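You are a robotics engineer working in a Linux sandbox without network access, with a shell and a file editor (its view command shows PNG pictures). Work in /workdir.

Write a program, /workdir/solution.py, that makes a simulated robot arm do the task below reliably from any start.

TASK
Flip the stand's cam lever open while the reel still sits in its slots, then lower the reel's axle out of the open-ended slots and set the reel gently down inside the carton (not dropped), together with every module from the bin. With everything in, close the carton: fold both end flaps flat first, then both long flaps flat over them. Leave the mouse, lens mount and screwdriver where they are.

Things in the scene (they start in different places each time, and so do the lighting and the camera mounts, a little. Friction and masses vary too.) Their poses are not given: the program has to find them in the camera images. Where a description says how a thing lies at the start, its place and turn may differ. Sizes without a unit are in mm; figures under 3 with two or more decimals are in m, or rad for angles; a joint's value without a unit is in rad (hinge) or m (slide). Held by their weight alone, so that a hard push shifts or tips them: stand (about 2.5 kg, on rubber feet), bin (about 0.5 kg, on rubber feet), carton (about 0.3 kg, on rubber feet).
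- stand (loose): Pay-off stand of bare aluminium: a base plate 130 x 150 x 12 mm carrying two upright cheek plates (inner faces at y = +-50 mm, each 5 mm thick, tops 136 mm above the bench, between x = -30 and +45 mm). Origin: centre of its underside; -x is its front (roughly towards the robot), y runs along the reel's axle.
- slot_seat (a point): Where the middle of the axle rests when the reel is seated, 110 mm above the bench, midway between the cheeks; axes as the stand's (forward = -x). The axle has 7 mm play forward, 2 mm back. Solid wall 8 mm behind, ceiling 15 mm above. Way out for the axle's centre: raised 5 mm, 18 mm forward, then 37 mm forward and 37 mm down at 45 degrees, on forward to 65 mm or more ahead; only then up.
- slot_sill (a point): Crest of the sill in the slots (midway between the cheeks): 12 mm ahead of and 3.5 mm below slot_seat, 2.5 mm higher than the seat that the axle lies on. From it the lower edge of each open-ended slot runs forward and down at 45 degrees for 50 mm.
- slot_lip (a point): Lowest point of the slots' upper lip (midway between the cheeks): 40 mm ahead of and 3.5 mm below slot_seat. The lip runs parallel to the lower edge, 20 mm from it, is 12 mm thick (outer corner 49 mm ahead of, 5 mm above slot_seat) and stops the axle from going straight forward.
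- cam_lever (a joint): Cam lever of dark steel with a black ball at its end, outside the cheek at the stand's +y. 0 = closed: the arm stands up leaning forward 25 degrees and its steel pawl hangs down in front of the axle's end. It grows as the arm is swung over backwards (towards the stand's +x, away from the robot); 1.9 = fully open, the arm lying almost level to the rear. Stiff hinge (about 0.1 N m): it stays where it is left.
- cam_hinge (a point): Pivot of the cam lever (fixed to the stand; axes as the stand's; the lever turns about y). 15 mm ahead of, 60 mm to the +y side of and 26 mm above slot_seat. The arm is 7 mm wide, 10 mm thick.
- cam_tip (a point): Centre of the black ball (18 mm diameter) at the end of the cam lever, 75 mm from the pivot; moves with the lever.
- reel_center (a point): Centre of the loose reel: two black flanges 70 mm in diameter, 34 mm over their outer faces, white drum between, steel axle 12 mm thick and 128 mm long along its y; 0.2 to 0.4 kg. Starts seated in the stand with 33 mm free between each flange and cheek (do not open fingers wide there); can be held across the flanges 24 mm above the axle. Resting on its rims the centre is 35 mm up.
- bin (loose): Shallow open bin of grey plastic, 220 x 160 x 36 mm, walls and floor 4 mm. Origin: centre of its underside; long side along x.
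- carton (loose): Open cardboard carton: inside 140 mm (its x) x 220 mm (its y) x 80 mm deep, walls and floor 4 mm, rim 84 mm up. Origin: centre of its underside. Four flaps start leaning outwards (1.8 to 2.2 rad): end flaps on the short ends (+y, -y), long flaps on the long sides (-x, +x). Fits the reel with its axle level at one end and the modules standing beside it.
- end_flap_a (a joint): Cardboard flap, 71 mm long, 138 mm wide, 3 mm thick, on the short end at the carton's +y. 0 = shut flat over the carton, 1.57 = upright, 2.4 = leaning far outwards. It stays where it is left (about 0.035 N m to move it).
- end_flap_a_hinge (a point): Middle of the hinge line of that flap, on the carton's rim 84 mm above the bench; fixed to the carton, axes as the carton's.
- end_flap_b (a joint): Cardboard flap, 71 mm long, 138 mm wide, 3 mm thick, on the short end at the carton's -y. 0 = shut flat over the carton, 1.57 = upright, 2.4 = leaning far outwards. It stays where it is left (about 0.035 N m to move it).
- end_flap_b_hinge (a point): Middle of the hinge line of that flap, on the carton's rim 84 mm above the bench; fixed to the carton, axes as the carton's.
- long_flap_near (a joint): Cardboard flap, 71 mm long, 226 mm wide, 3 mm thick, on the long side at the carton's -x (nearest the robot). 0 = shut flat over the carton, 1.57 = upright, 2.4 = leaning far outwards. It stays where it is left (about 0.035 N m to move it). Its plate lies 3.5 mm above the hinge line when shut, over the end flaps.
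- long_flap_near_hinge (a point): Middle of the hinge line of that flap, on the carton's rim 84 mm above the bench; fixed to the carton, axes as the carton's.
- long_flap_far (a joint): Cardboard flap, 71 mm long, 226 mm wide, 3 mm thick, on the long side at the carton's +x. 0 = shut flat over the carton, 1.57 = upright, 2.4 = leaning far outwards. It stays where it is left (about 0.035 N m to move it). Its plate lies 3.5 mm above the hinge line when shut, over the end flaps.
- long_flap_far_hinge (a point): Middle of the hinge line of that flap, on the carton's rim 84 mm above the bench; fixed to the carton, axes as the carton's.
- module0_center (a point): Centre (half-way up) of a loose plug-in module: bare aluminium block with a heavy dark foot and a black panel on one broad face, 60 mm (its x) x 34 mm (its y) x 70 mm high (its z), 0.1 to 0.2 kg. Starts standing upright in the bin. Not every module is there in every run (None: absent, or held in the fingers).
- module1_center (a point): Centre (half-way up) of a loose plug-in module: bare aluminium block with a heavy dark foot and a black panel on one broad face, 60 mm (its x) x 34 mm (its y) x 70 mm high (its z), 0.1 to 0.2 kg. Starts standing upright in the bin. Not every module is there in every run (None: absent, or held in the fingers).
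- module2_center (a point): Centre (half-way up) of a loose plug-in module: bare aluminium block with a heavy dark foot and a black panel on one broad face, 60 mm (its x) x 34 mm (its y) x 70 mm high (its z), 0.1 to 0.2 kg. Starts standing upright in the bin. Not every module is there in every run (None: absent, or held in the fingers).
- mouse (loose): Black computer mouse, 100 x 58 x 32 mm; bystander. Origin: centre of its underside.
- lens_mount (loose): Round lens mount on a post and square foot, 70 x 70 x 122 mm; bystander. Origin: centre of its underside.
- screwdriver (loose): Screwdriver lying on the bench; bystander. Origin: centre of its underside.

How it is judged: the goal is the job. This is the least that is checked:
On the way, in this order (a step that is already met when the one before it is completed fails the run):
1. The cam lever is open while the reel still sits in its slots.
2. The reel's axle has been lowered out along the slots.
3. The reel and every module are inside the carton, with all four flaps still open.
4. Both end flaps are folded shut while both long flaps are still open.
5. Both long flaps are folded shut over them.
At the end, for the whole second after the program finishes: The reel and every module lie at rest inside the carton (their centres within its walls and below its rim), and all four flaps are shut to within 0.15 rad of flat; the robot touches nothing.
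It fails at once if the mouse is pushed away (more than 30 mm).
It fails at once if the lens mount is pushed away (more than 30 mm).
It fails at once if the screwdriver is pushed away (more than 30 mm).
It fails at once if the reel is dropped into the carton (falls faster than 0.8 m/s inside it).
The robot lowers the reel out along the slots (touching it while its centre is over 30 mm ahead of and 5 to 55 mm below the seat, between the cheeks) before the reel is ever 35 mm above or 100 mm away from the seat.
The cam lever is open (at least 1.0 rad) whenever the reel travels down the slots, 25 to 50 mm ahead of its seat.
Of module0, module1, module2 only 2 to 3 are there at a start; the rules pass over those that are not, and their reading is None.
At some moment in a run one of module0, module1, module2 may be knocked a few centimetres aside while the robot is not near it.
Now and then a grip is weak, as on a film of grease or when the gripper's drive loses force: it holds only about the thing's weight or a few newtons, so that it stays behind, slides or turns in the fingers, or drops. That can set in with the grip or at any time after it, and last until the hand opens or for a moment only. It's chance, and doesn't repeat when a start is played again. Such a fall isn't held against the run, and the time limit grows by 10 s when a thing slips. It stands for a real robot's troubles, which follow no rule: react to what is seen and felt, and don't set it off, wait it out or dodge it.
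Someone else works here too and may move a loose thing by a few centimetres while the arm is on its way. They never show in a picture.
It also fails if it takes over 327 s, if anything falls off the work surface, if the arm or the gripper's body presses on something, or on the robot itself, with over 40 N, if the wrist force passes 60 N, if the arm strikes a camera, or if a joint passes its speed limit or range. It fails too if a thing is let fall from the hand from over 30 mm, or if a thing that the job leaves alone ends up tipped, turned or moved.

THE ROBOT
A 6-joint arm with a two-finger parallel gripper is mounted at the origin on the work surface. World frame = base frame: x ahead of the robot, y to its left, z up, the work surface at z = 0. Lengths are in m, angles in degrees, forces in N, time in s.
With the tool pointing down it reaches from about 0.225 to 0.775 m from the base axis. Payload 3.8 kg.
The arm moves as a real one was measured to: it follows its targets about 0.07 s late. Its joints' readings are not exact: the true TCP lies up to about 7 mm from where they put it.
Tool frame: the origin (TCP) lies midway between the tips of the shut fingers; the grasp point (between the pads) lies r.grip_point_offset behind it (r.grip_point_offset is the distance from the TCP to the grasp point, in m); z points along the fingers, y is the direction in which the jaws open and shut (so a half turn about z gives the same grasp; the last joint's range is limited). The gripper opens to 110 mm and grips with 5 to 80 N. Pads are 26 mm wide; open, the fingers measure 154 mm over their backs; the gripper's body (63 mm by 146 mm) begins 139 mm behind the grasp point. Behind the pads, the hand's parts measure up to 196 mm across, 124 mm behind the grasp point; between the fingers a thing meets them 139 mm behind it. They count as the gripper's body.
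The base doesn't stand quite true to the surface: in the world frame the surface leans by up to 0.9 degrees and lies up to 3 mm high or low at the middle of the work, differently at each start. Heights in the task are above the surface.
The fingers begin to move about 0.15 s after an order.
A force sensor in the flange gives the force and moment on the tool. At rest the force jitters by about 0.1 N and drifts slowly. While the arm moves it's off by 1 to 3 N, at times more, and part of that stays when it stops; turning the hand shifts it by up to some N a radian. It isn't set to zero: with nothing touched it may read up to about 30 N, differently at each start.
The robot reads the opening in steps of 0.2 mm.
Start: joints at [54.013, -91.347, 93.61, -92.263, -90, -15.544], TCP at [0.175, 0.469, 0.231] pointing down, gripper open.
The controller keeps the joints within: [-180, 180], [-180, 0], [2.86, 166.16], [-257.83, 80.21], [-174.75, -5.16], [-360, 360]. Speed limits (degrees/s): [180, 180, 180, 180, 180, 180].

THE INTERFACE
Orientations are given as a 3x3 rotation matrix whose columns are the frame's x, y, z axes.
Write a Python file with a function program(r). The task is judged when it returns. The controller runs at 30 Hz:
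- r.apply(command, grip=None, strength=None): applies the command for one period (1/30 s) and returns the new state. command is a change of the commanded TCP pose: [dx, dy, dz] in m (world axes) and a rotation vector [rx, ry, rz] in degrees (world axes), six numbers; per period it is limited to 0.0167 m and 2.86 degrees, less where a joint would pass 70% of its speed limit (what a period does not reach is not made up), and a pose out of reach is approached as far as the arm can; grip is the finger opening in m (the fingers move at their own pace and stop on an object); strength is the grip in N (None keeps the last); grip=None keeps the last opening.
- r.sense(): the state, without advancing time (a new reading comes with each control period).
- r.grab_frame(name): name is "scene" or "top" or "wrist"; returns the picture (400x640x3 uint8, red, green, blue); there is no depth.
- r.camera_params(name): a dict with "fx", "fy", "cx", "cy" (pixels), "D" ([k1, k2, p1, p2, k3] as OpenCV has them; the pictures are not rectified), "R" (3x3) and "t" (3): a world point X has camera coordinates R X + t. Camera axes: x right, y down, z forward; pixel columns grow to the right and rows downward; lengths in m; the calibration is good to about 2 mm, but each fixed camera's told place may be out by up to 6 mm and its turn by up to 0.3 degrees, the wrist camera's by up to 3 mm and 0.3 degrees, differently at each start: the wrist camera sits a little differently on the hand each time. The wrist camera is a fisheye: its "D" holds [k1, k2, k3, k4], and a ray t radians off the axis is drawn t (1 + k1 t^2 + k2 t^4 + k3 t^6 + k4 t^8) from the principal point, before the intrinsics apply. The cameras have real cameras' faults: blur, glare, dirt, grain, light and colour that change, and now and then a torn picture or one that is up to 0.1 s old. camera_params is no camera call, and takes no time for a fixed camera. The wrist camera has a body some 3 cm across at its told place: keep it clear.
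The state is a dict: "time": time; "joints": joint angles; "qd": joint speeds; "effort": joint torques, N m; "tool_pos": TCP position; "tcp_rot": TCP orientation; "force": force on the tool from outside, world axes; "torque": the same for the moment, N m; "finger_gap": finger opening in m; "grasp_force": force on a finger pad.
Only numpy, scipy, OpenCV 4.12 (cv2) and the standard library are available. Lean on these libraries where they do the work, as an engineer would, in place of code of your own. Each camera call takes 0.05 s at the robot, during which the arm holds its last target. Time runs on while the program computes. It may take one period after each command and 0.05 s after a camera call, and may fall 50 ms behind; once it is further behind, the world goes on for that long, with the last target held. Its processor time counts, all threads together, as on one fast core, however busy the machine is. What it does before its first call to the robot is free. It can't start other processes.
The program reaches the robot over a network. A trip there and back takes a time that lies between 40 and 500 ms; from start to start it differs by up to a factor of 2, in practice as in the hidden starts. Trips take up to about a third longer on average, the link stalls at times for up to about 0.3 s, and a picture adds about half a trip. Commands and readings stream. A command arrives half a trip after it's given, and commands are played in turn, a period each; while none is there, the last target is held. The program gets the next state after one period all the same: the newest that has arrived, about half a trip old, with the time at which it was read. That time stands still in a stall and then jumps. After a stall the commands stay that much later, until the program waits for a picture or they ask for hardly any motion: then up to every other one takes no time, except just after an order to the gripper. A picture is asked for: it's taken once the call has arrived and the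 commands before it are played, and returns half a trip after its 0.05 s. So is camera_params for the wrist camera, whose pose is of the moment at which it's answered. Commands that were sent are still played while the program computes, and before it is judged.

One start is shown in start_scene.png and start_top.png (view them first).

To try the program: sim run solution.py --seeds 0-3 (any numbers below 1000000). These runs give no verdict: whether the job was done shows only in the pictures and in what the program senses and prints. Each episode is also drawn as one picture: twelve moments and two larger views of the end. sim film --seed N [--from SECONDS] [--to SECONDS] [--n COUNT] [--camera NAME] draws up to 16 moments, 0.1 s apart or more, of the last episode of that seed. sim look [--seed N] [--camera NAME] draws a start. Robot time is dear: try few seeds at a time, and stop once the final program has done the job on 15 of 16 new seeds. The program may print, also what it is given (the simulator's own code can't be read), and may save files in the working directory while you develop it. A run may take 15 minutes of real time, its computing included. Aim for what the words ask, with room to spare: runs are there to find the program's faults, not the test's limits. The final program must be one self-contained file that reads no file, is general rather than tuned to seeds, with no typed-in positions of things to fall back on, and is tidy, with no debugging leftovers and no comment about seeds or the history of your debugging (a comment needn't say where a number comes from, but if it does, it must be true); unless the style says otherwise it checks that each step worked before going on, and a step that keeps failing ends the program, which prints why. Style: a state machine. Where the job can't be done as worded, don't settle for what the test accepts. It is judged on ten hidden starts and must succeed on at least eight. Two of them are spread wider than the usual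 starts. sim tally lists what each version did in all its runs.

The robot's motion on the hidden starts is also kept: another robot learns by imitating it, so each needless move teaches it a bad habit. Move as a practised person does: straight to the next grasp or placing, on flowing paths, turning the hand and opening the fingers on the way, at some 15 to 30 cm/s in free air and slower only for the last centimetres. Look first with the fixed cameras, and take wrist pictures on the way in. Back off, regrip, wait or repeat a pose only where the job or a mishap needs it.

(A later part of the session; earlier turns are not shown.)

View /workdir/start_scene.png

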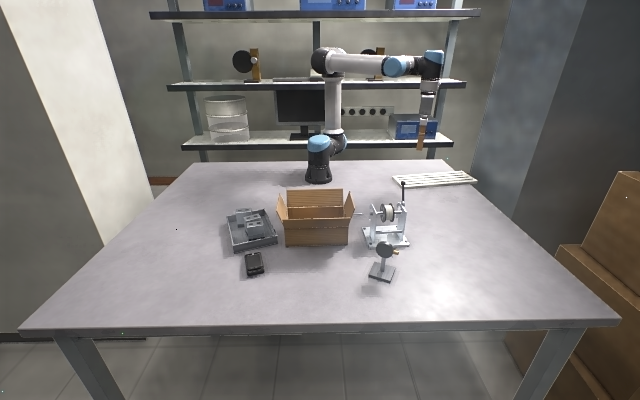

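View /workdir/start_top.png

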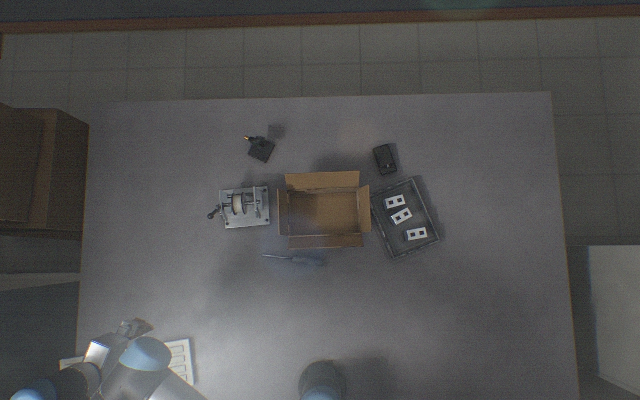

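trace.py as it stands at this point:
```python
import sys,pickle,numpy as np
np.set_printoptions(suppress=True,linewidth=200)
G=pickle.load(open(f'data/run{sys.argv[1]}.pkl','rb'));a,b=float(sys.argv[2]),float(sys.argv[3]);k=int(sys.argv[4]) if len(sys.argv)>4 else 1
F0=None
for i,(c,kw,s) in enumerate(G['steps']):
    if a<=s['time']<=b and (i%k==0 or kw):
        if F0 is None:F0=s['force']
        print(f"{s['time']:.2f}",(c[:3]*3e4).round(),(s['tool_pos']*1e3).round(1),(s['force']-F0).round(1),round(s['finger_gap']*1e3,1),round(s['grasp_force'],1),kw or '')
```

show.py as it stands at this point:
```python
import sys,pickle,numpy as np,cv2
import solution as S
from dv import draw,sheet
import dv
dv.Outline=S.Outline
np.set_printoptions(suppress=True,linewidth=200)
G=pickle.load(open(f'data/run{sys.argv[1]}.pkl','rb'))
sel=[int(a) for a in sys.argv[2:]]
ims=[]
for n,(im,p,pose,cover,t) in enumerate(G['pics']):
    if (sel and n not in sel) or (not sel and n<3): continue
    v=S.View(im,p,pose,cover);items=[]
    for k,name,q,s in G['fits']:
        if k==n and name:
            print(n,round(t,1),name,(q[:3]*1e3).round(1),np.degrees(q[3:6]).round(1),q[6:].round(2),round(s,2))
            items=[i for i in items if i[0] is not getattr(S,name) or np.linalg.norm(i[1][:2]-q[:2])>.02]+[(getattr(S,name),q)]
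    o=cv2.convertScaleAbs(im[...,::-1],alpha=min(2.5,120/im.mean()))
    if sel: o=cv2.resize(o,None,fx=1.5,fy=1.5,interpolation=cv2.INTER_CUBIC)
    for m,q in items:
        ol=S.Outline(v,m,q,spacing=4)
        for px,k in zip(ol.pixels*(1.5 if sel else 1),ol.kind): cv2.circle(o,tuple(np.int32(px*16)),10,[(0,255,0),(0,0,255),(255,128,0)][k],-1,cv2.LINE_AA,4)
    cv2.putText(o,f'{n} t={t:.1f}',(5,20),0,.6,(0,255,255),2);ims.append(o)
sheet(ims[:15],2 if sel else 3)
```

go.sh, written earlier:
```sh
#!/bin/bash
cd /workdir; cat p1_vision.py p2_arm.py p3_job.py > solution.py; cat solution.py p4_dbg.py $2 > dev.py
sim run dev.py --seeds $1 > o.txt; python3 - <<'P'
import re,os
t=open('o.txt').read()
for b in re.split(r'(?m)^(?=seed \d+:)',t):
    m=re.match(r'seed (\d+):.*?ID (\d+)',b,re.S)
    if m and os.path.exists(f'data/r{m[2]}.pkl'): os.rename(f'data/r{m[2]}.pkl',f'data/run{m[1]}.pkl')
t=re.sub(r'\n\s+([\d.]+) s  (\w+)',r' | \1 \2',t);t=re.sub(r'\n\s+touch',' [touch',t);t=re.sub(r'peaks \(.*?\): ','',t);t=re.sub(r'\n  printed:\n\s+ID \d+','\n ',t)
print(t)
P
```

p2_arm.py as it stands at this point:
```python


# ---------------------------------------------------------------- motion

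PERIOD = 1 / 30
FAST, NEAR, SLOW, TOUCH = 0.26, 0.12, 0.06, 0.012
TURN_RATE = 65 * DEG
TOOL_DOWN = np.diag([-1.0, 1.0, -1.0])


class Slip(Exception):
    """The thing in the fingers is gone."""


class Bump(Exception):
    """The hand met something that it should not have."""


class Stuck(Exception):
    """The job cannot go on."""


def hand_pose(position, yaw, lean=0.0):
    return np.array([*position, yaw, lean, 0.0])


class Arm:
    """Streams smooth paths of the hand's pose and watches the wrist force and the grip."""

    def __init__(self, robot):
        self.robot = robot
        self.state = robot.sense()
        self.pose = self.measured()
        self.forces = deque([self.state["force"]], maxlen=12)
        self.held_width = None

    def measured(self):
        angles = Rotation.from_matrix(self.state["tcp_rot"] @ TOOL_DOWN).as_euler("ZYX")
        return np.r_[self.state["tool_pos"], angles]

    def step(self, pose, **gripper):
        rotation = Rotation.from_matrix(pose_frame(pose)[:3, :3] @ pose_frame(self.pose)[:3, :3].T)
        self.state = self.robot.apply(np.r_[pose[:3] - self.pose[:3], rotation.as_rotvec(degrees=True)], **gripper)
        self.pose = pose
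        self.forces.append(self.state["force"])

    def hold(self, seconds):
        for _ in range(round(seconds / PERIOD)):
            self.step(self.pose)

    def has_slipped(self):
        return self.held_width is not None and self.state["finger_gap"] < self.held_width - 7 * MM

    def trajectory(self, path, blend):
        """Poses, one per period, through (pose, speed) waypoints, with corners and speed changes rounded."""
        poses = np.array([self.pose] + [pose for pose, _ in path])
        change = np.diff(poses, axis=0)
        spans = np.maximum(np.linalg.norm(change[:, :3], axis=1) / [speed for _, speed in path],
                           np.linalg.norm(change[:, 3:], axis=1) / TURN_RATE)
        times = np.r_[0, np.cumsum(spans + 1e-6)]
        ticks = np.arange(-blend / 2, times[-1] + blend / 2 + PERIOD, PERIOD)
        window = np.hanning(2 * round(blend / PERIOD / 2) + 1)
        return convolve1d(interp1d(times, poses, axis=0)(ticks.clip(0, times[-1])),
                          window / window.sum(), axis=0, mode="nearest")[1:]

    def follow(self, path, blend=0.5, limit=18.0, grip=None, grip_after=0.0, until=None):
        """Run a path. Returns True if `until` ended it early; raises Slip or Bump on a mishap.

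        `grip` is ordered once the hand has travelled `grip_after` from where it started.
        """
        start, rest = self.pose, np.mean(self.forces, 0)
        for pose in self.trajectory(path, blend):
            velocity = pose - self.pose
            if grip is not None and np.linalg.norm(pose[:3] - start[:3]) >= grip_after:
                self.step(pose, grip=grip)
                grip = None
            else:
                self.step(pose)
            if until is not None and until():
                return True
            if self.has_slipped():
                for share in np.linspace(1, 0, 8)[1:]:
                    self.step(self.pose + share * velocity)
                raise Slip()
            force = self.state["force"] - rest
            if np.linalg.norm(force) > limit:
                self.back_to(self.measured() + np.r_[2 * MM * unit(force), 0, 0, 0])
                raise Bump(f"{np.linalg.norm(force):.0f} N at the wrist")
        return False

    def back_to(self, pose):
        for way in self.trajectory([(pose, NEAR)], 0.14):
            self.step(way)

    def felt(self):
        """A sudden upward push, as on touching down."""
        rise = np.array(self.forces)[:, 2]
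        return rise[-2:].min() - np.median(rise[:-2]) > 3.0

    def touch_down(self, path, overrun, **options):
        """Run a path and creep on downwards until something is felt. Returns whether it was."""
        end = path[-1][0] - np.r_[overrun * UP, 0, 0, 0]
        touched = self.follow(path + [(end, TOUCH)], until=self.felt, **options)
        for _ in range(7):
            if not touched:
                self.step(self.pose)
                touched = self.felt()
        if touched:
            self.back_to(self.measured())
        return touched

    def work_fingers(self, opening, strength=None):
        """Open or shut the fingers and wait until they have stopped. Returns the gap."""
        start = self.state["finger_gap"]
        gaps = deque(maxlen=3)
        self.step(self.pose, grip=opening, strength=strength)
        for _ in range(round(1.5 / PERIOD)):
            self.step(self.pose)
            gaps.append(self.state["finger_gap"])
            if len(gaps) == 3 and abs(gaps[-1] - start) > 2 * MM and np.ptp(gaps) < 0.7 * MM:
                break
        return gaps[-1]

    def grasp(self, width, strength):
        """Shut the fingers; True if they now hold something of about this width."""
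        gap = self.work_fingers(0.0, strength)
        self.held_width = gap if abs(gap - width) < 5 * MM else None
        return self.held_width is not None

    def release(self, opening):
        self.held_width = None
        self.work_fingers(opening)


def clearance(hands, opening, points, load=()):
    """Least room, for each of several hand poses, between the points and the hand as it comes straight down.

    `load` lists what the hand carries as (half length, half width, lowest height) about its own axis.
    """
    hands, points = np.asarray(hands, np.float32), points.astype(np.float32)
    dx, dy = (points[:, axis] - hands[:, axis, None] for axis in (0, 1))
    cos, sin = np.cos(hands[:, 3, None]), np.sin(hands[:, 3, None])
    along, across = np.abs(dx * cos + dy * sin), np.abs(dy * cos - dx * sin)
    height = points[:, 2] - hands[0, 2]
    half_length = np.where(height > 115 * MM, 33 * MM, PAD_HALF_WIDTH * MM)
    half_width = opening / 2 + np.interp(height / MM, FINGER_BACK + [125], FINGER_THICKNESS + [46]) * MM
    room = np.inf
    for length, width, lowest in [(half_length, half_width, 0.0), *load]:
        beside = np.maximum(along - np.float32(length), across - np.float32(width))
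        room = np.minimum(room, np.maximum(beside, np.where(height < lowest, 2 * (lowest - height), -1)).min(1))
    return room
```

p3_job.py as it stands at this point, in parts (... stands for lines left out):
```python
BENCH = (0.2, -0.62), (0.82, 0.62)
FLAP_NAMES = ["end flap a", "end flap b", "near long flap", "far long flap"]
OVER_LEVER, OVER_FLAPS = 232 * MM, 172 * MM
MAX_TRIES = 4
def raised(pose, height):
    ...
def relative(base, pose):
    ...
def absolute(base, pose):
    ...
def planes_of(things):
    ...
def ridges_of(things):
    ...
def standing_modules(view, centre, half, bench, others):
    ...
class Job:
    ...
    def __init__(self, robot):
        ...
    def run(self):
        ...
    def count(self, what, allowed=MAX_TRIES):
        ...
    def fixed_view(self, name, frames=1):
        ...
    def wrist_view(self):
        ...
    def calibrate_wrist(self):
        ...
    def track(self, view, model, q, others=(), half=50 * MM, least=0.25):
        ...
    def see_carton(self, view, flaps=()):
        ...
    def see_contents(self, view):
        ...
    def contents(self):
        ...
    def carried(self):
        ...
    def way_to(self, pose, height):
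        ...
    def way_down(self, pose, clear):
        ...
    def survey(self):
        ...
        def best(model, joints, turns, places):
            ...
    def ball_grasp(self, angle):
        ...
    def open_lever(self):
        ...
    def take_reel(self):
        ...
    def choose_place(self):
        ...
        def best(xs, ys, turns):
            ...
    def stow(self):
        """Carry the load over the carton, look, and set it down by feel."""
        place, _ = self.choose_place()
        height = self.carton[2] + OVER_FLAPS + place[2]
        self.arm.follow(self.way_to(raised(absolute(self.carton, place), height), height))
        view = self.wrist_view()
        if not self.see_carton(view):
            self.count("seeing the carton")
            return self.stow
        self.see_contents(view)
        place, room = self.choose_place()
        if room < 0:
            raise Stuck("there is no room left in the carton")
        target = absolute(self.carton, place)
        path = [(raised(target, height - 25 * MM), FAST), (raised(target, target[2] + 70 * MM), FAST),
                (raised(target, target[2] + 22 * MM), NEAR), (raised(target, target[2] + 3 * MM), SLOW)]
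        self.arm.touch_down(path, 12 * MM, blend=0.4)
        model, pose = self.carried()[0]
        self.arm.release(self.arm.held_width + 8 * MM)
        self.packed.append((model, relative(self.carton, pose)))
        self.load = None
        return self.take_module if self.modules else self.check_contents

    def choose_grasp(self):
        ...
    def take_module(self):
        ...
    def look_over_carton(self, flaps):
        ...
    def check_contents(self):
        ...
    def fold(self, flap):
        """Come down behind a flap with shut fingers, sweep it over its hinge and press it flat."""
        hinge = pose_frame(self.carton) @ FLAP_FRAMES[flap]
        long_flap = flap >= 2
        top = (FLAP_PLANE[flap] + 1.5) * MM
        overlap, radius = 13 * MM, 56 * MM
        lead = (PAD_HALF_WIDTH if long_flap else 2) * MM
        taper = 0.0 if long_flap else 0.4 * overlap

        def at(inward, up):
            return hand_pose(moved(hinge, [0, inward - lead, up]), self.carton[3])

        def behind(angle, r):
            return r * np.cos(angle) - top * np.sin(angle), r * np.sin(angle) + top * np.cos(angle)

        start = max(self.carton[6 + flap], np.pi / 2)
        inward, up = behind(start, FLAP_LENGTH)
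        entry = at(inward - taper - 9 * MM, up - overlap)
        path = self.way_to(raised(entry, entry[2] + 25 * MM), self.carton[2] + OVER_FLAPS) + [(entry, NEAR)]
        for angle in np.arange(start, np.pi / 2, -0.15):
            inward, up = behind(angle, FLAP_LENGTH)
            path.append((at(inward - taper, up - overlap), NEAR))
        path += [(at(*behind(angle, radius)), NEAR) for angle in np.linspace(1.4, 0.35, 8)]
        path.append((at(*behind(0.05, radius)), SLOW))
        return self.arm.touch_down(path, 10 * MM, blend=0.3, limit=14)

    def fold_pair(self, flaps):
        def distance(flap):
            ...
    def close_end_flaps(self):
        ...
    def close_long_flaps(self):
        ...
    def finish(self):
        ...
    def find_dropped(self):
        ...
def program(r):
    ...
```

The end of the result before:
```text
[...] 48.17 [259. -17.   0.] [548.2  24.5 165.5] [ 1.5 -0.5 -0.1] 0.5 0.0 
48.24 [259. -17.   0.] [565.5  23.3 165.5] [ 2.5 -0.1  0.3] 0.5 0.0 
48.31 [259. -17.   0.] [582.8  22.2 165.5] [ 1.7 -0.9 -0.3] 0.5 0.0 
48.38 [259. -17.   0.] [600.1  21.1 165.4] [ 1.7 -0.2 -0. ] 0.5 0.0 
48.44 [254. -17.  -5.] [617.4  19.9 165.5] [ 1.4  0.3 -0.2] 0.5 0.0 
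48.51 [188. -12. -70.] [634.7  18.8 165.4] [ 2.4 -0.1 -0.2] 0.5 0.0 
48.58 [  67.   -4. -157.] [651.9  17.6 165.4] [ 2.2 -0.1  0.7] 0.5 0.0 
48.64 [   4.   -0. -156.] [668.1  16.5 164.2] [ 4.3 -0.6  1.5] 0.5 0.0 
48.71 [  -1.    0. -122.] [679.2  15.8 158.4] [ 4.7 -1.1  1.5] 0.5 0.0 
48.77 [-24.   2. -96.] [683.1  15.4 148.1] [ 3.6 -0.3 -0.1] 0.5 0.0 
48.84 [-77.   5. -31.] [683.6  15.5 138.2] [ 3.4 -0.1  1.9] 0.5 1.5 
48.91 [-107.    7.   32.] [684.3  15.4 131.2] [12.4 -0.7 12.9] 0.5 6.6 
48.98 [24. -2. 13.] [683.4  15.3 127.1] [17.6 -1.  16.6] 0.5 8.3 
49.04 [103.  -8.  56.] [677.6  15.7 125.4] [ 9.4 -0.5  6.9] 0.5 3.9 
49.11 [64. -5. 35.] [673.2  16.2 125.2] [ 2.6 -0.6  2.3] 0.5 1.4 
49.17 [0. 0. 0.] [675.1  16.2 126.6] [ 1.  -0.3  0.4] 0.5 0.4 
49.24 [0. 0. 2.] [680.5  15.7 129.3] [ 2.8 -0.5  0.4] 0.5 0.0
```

```bash
cd /workdir; python3 trace.py 10 45.8 47.8 2; sim film --seed 10 --from 46 --to 49.3 --n 16 --camera wrist
```

```text
45.84 [-69.   4.  -9.] [503.4  28.5 175.8] [0. 0. 0.] 0.5 0.0 
45.91 [-188.   10.  -24.] [503.3  28.5 175.8] [ 0.5 -0.3  0.1] 0.5 0.0 
45.98 [-253.   14.  -33.] [501.6  28.6 175.5] [2.6 0.1 0.8] 0.5 0.0 
46.04 [-257.   14.  -33.] [494.5  28.9 174.5] [ 3.1 -0.   0.6] 0.5 0.0 
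46.11 [-244.   13.  -45.] [481.   29.7 172.7] [ 1.6 -0.4 -0.5] 0.5 0.0 
46.17 [-153.    8. -107.] [464.3  30.6 170.6] [ 1.1 -0.1 -0.1] 0.5 0.0 
46.24 [ -38.    2. -148.] [447.6  31.6 168.3] [-3.   0.2  0.8] 0.5 0.0 
46.31 [   0.    0. -129.] [434.5  32.3 164.8] [-0.9 -0.4  1.7] 0.5 0.0 
46.38 [  12.   -1. -108.] [426.2  32.8 157.5] [-1.7  0.6  1.6] 0.5 0.0 
46.44 [ 59.  -4. -57.] [423.4  32.9 148.2] [-0.3  0.3  0.2] 0.5 0.0 
46.51 [104.  -7.   8.] [423.1  32.9 139.6] [-0.2 -0.1  0.3] 0.5 0.0 
46.58 [113.  -8.  36.] [424.4  32.9 133. ] [-0.7 -0.1 -1. ] 0.5 0.0 
46.64 [115.  -8.  29.] [428.7  32.6 129.9] [-0.9 -0.  -1. ] 0.5 0.0 
46.71 [118.  -8.   8.] [435.5  32.1 130.5] [ 0.1 -0.3 -0.2] 0.5 0.2 
46.77 [119.  -8.  -6.] [443.1  31.5 132.6] [-1.   0.1  2. ] 0.5 0.7 
46.84 [119.  -8. -14.] [451.   31.  134.3] [-0.9 -0.2  1.6] 0.5 0.5 
46.91 [116.  -7. -27.] [458.9  30.4 134.8] [-0.9 -0.   1.5] 0.5 0.4 
46.98 [111.  -7. -43.] [466.8  29.9 134.3] [-1.2  0.5  1.6] 0.5 1.5 
47.04 [104.  -6. -58.] [474.2  29.4 133.1] [-6.8  0.6  9.2] 0.5 4.2 
47.11 [-25.   1.   9.] [482.1  28.9 131.5] [-9.7  0.6 13.3] 0.5 5.6 
47.17 [-110.    6.   40.] [489.4  28.4 128.6] [-6.9  1.  11.5] 0.5 4.9 
47.24 [-112.    6.   41.] [492.8  28.2 126.5] [-2.7  0.5  5.5] 0.5 2.6 
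47.31 [-48.   3.  18.] [490.   28.3 127. ] [ 1.4  0.  -0.5] 0.5 0.0 
47.38 [0. 0. 0.] [483.6  28.8 129.4] [ 0.2  0.3 -0.3] 0.5 0.0 
47.44 [0. 0. 2.] [477.3  29.2 131.9] [-1.5 -0.2  0.2] 0.5 0.0 
47.51 [ 0.  0. 32.] [474.7  29.4 133.1] [-0.5  0.1  0.7] 0.5 0.0 
47.58 [ 0.  0. 92.] [474.2  29.3 133.3] [ 0.5  0.3 -0.3] 0.5 0.0 
47.64 [  7.  -0. 156.] [474.1  29.4 133.8] [ 0.5  0.3 -0.8] 0.5 0.0 
47.71 [ 84.  -6. 146.] [474.   29.4 136.6] [ 0.1 -0.3 -1.4] 0.5 0.0 
47.77 [204. -13.  54.] [473.9  29.4 143.3] [-0.8  0.2 -1.4] 0.5 0.0 
picture: /workdir/pics/part_0_10.png
```

```bash
cd /workdir; python3 - <<'E'
t=open('p2_arm.py').read()
i=t.index('    def follow');j=t.index('            if until is not None')
t=t[:i]+'''    def follow(self, path, blend=0.5, limit=18.0, after=0.0, until=None, **gripper):
        """Run a path. Returns True if `until` ended it early; raises Slip or Bump on a mishap.

        An order to the gripper goes out once the hand is `after` away from where it started.
        """
        start, rest = self.pose, np.mean(self.forces, 0)
        for pose in self.trajectory(path, blend):
            velocity = pose - self.pose
            if np.linalg.norm(pose[:3] - start[:3]) >= after:
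                self.step(pose, **gripper)
                gripper = {}
            else:
                self.step(pose)
'''+t[j:]
i=t.index('    def felt');j=t.index('    def work_fingers')
t=t[:i]+'''    def touch_down(self, path, early, late, **options):
        """Run a path and creep on down to a touch, expected from `early` above its end to `late` below.

        Returns whether the touch was felt.
        """
        end = path[-1][0]

        def felt():
            lift = np.array(self.forces)[:, 2]
            return self.state["tool_pos"][2] < end[2] + early and lift[-1] - np.median(lift[:-2]) > 2.5

        touched = self.follow(path + [(end - np.r_[late * UP, 0, 0, 0], TOUCH)], until=felt, **options)
        for _ in range(7):
            if not touched:
                self.step(self.pose)
                touched = felt()
        if touched:
            self.back_to(self.measured())
        return touched

'''+t[j:]
t=t.replace("0.06, 0.012","0.06, 0.01")
open('p2_arm.py','w').write(t)
t=open('p3_job.py').read()
t=t.replace("grip_after=","after=")
t=t.replace("target[2] + 3 * MM), SLOW)]","target[2] + 5 * MM), SLOW)]").replace("self.arm.touch_down(path, 12 * MM, blend=0.4)","self.arm.touch_down(path, 30 * MM, 14 * MM, blend=0.4, strength=8 if self.load[0] is REEL else 6, after=height - target[2] - 25 * MM)")
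t=t.replace("self.arm.touch_down(path, 10 * MM, blend=0.3","self.arm.touch_down(path, 3 * MM, 12 * MM, blend=0.3").replace("behind(0.05, radius)","behind(0.07, radius)")
open('p3_job.py','w').write(t)
E
./go.sh 10; python3 show.py 10 10 11 12
```

View /workdir/m0.png

```text
seed 10: ran (17.96 s, 1.45 s of it while the program computed)
  {'wrist_N': 29.81, 'joint_speed': 0.24}; upsets: ['module0 knocked at 15.7 s']
  | 0.0 survey | 0.0 open_lever | 7.3 take_reel
              trouble moving without a collision (take_reel: 18 N at the wrist) | 11.2 take_reel
              trouble moving without a collision (take_reel: 20 N at the wrist) | 11.5 take_reel
              trouble moving without a collision (take_reel: 32 N at the wrist) | 12.4 take_reel
              trouble seeing the reel in its seat | 13.5 take_reel
              trouble seeing the reel in its seat | 14.5 take_reel
              trouble seeing the reel in its seat | 15.5 take_reel
              trouble seeing the reel in its seat
    Stopped: failed 4 times at seeing the reel in its seat
seed 10 drawn, picture: /workdir/pics/film_46_10.png
1 run

Traceback (most recent call last):
  File "/workdir/show.py", line 23, in <module>
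    sheet(ims[:15],2 if sel else 3)
    ~~~~~^^^^^^^^^^^^^^^^^^^^^^^^^^
  File "/workdir/dv.py", line 14, in sheet
    ims=list(ims)+[ims[0]*0]*(-len(ims)%n);cv2.imwrite(f,np.vstack([np.hstack(ims[i:i+n]) for i in range(0,len(ims),n)]))
                   ~~~^^^
IndexError: list index out of range
```

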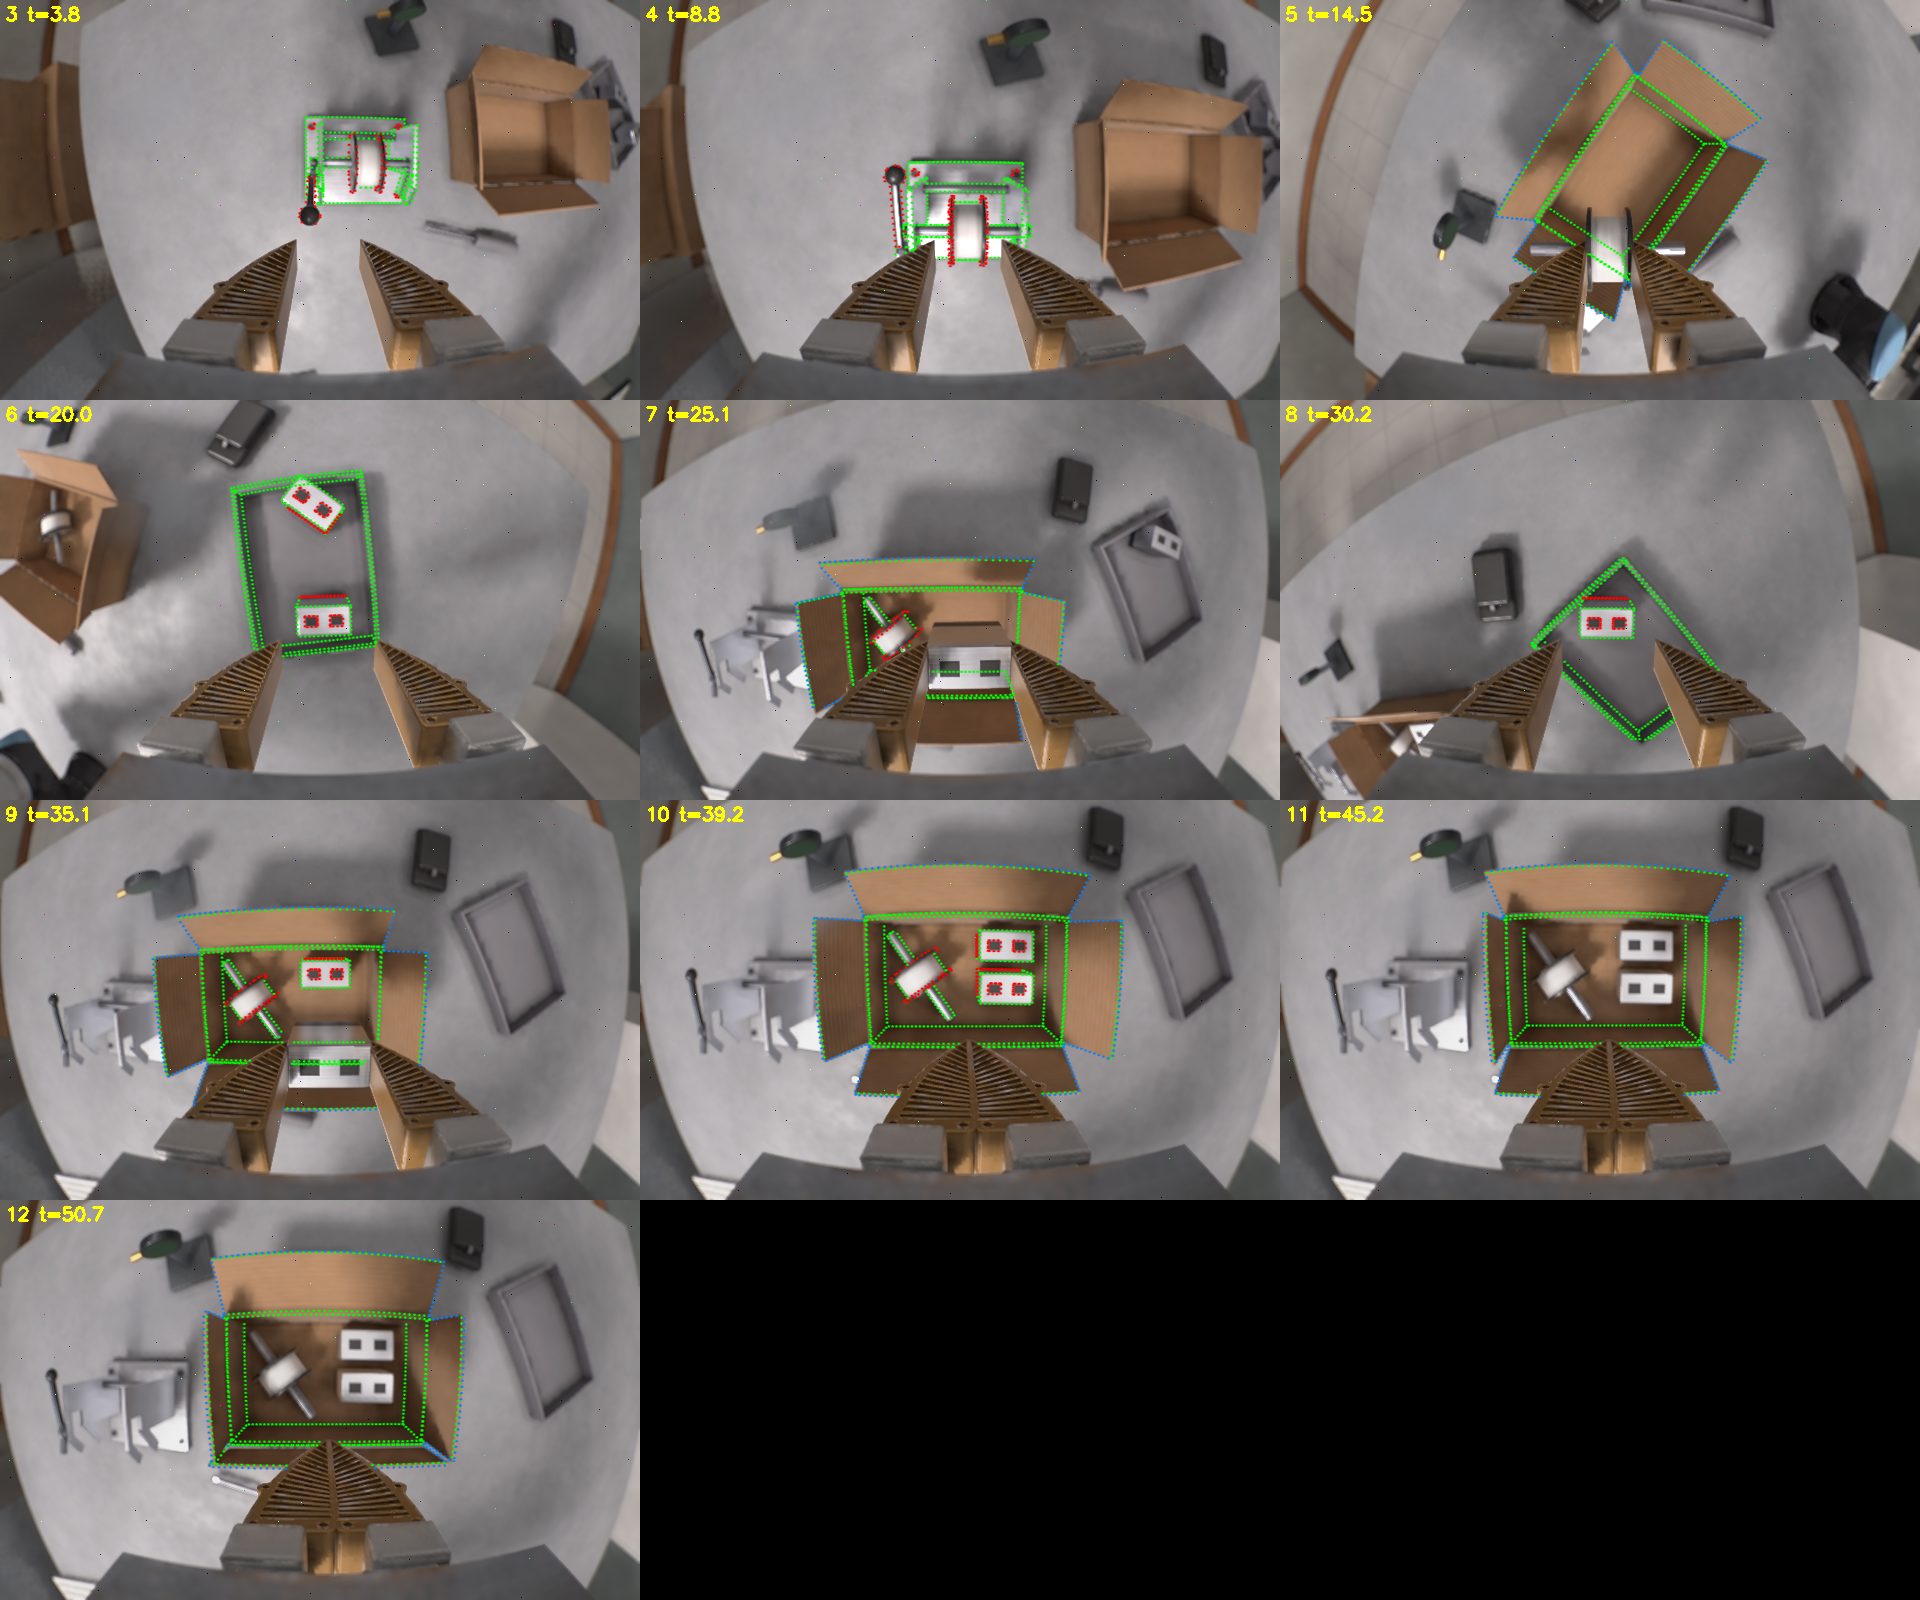

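```bash
cd /workdir; python3 trace.py 10 9.7 12.6 2; python3 show.py 10 3 4 5 6
```

View /workdir/m0.png

```text
9.72 [0. 0. 0.] [532.9 297.4 118. ] [0. 0. 0.] 52.0 0.0 
9.79 [0. 0. 0.] [532.9 297.4 117.9] [ 0.1 -0.1  0.2] 52.0 0.0 
9.86 [0. 0. 0.] [532.9 297.4 117.9] [-0.1 -0.   0.2] 52.0 0.0 
9.93 [0. 0. 0.] [533.  297.4 117.9] [-0.3 -0.2  0.1] 50.4 0.0 
9.99 [0. 0. 0.] [533.  297.4 117.9] [-0.2 -0.7  0.1] 32.4 29.3 
10.06 [0. 0. 0.] [533.  297.4 117.9] [-0.1 -0.   0.3] 32.0 30.0 
10.12 [ 0. -0.  2.] [533.  297.4 118. ] [-0.1  0.2  0.2] 32.0 30.0 
10.19 [ 0. -0. 20.] [533.  297.4 117.9] [-0.   0.   0.3] 32.4 22.2 
10.26 [ 0. -0. 30.] [533.  297.4 118. ] [-0.   0.  -0.2] 33.3 11.4 
10.32 [-10.   1.  24.] [532.9 297.4 118.3] [ 0.   0.3 -1.4] 33.3 10.9 
10.39 [-39.   6.   7.] [532.8 297.4 119.6] [ 0.4  0.4 -1.1] 33.3 10.9 
10.46 [-49.   7.   1.] [532.8 297.4 121.5] [ 0.8 -0.2 -1.7] 33.1 10.9 
10.53 [-49.   7.   1.] [531.8 297.6 122.9] [ 1.1 -0.1 -1.2] 33.1 10.9 
10.59 [-49.   7.   1.] [529.2 298.  123.4] [ 0.9  0.2 -1.1] 33.1 10.9 
10.66 [-49.   7.  -5.] [526.1 298.4 123.5] [ 0.9 -0.4 -0.6] 32.9 10.9 
10.72 [-45.   7. -30.] [522.7 298.9 123.5] [ 1.7 -0.4 -1.3] 31.7 31.9 
10.79 [-43.   6. -42.] [519.4 299.4 123.5] [ 0.9 -0.4  0.5] 31.5 30.0 
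10.86 [-43.   6. -42.] [516.6 299.9 123.2] [ 5.2 -1.5  3.6] 31.5 30.0 
10.93 [-43.   6. -42.] [514.9 300.2 122.1] [ 7.  -3.1 16.7] 31.7 30.0 
10.99 [19. -3. 19.] [513.2 300.6 120.7] [ 9.3 -5.1 29.5] 31.7 30.0 
11.06 [ 81. -13.  84.] [510.9 301.  118.8] [ 7.3 -4.3 26.6] 31.7 30.0 
11.12 [48. -8. 50.] [509.2 301.3 117.3] [ 7.3 -3.  23.6] 31.7 30.0 
11.19 [0. 0. 0.] [510.5 301.  118.7] [ 6.2 -0.1  4. ] 31.7 30.0 
11.26 [0. 0. 0.] [513.1 300.2 121.5] [-0.6 -0.1 -3.2] 31.7 30.0 
11.32 [-49.  12. -65.] [515.3 299.9 123.5] [ 0.6 -0.4 -1.7] 31.7 30.0 
11.39 [-17.   4. -22.] [515.6 299.8 123.8] [ 0.1 -0.  -2.6] 31.7 30.0 
11.46 [0. 0. 0.] [514.9 300.1 122.7] [ 1.1 -0.3 -1.3] 31.7 30.0 
11.53 [0. 0. 2.] [512.4 300.6 119.5] [-2.6 -1.4  9.4] 31.7 30.0 
11.59 [ 0.  0. 11.] [512.1 300.8 119.2] [-0.  -3.2 12.6] 31.7 30.0 
11.66 [ 0.  0. 34.] [512.1 300.9 119.2] [ 0.6 -3.1 11. ] 31.7 30.0 
11.72 [ 0.  0. 75.] [512.1 300.8 119.4] [ 2.  -2.5  7.1] 31.7 30.0 
11.79 [  1.  -0. 128.] [511.9 300.8 120.1] [ 4.1 -0.5 -1.1] 31.7 30.0 
11.86 [ 16.  -2. 167.] [511.3 300.8 122.2] [-0.4 -0.2 -3.4] 31.7 30.0 
11.89 [ 29.  -4. 173.] [511.  300.9 124.3] [-0.3 -0.  -4.4] 31.7 30.0 {'grip': 0.052000000000000005}
11.93 [ 44.  -6. 170.] [510.9 300.8 127.4] [-0.  -0.2 -4.7] 31.7 30.0 
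11.99 [0. 0. 0.] [510.4 300.5 134.9] [  0.6   0.3 -36.3] 31.5 30.0 
12.06 [-14.   1. -83.] [511.2 300.2 144.6] [ -0.   -0.6 -28.7] 31.5 30.0 
12.12 [ -20.    2. -118.] [514.3 299.9 154.5] [  1.2  -1.7 -17.9] 32.2 16.1 
12.19 [ -20.    2. -118.] [516.7 300.4 157.9] [ 0.8 -0.5  3.1] 45.4 0.0 
12.26 [ -19.    2. -112.] [515.8 300.5 153. ] [ 0.5 -0.5  1. ] 50.4 0.0 
12.32 [ -4.   0. -23.] [514.2 300.6 145.3] [ 0.3 -0.4  0.3] 51.7 0.0 
12.39 [0. 0. 0.] [512.8 300.7 137.3] [-0. -0.  0.] 51.8 0.0 
12.46 [0. 0. 5.] [511.5 300.7 131.1] [-0.6 -0.3 -1.6] 52.0 0.0 
12.53 [ 0.  0. 21.] [511.2 300.8 129.3] [-0.2 -0.1 -0.3] 52.0 0.0 
12.59 [ 0.  0. 53.] [511.3 300.8 129.3] [ 0.1 -0.2  0.1] 52.0 0.0 
3 3.4 LOADED_STAND [532.1 297.9  -3.7] [-8.2  0.6 -0.1] [0.09] 0.64
3 3.4 LOADED_STAND [532.  297.8  -4.1] [-8.3  0.8 -0.1] [0.08] 0.62
4 8.4 LOADED_STAND [531.7 298.6  -2.9] [-8.4  0.9  0.2] [1.81] 0.69
4 8.4 REEL [533.  297.4 107. ] [-8.5  0.   0. ] [] 0.74
5 13.3 LOADED_STAND [503.5 307.1  -1.9] [-15.1   1.1   0.1] [1.88] 0.58
5 13.3 REEL [506.8 310.2 108.1] [-15.2  -0.   -0. ] [] -0.02
6 14.3 LOADED_STAND [504.2 307.4  -2.7] [-15.2   1.    0.3] [1.86] 0.57
6 14.3 REEL [507.9 309.7 107.2] [-15.2   0.    0. ] [] 0.03
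```

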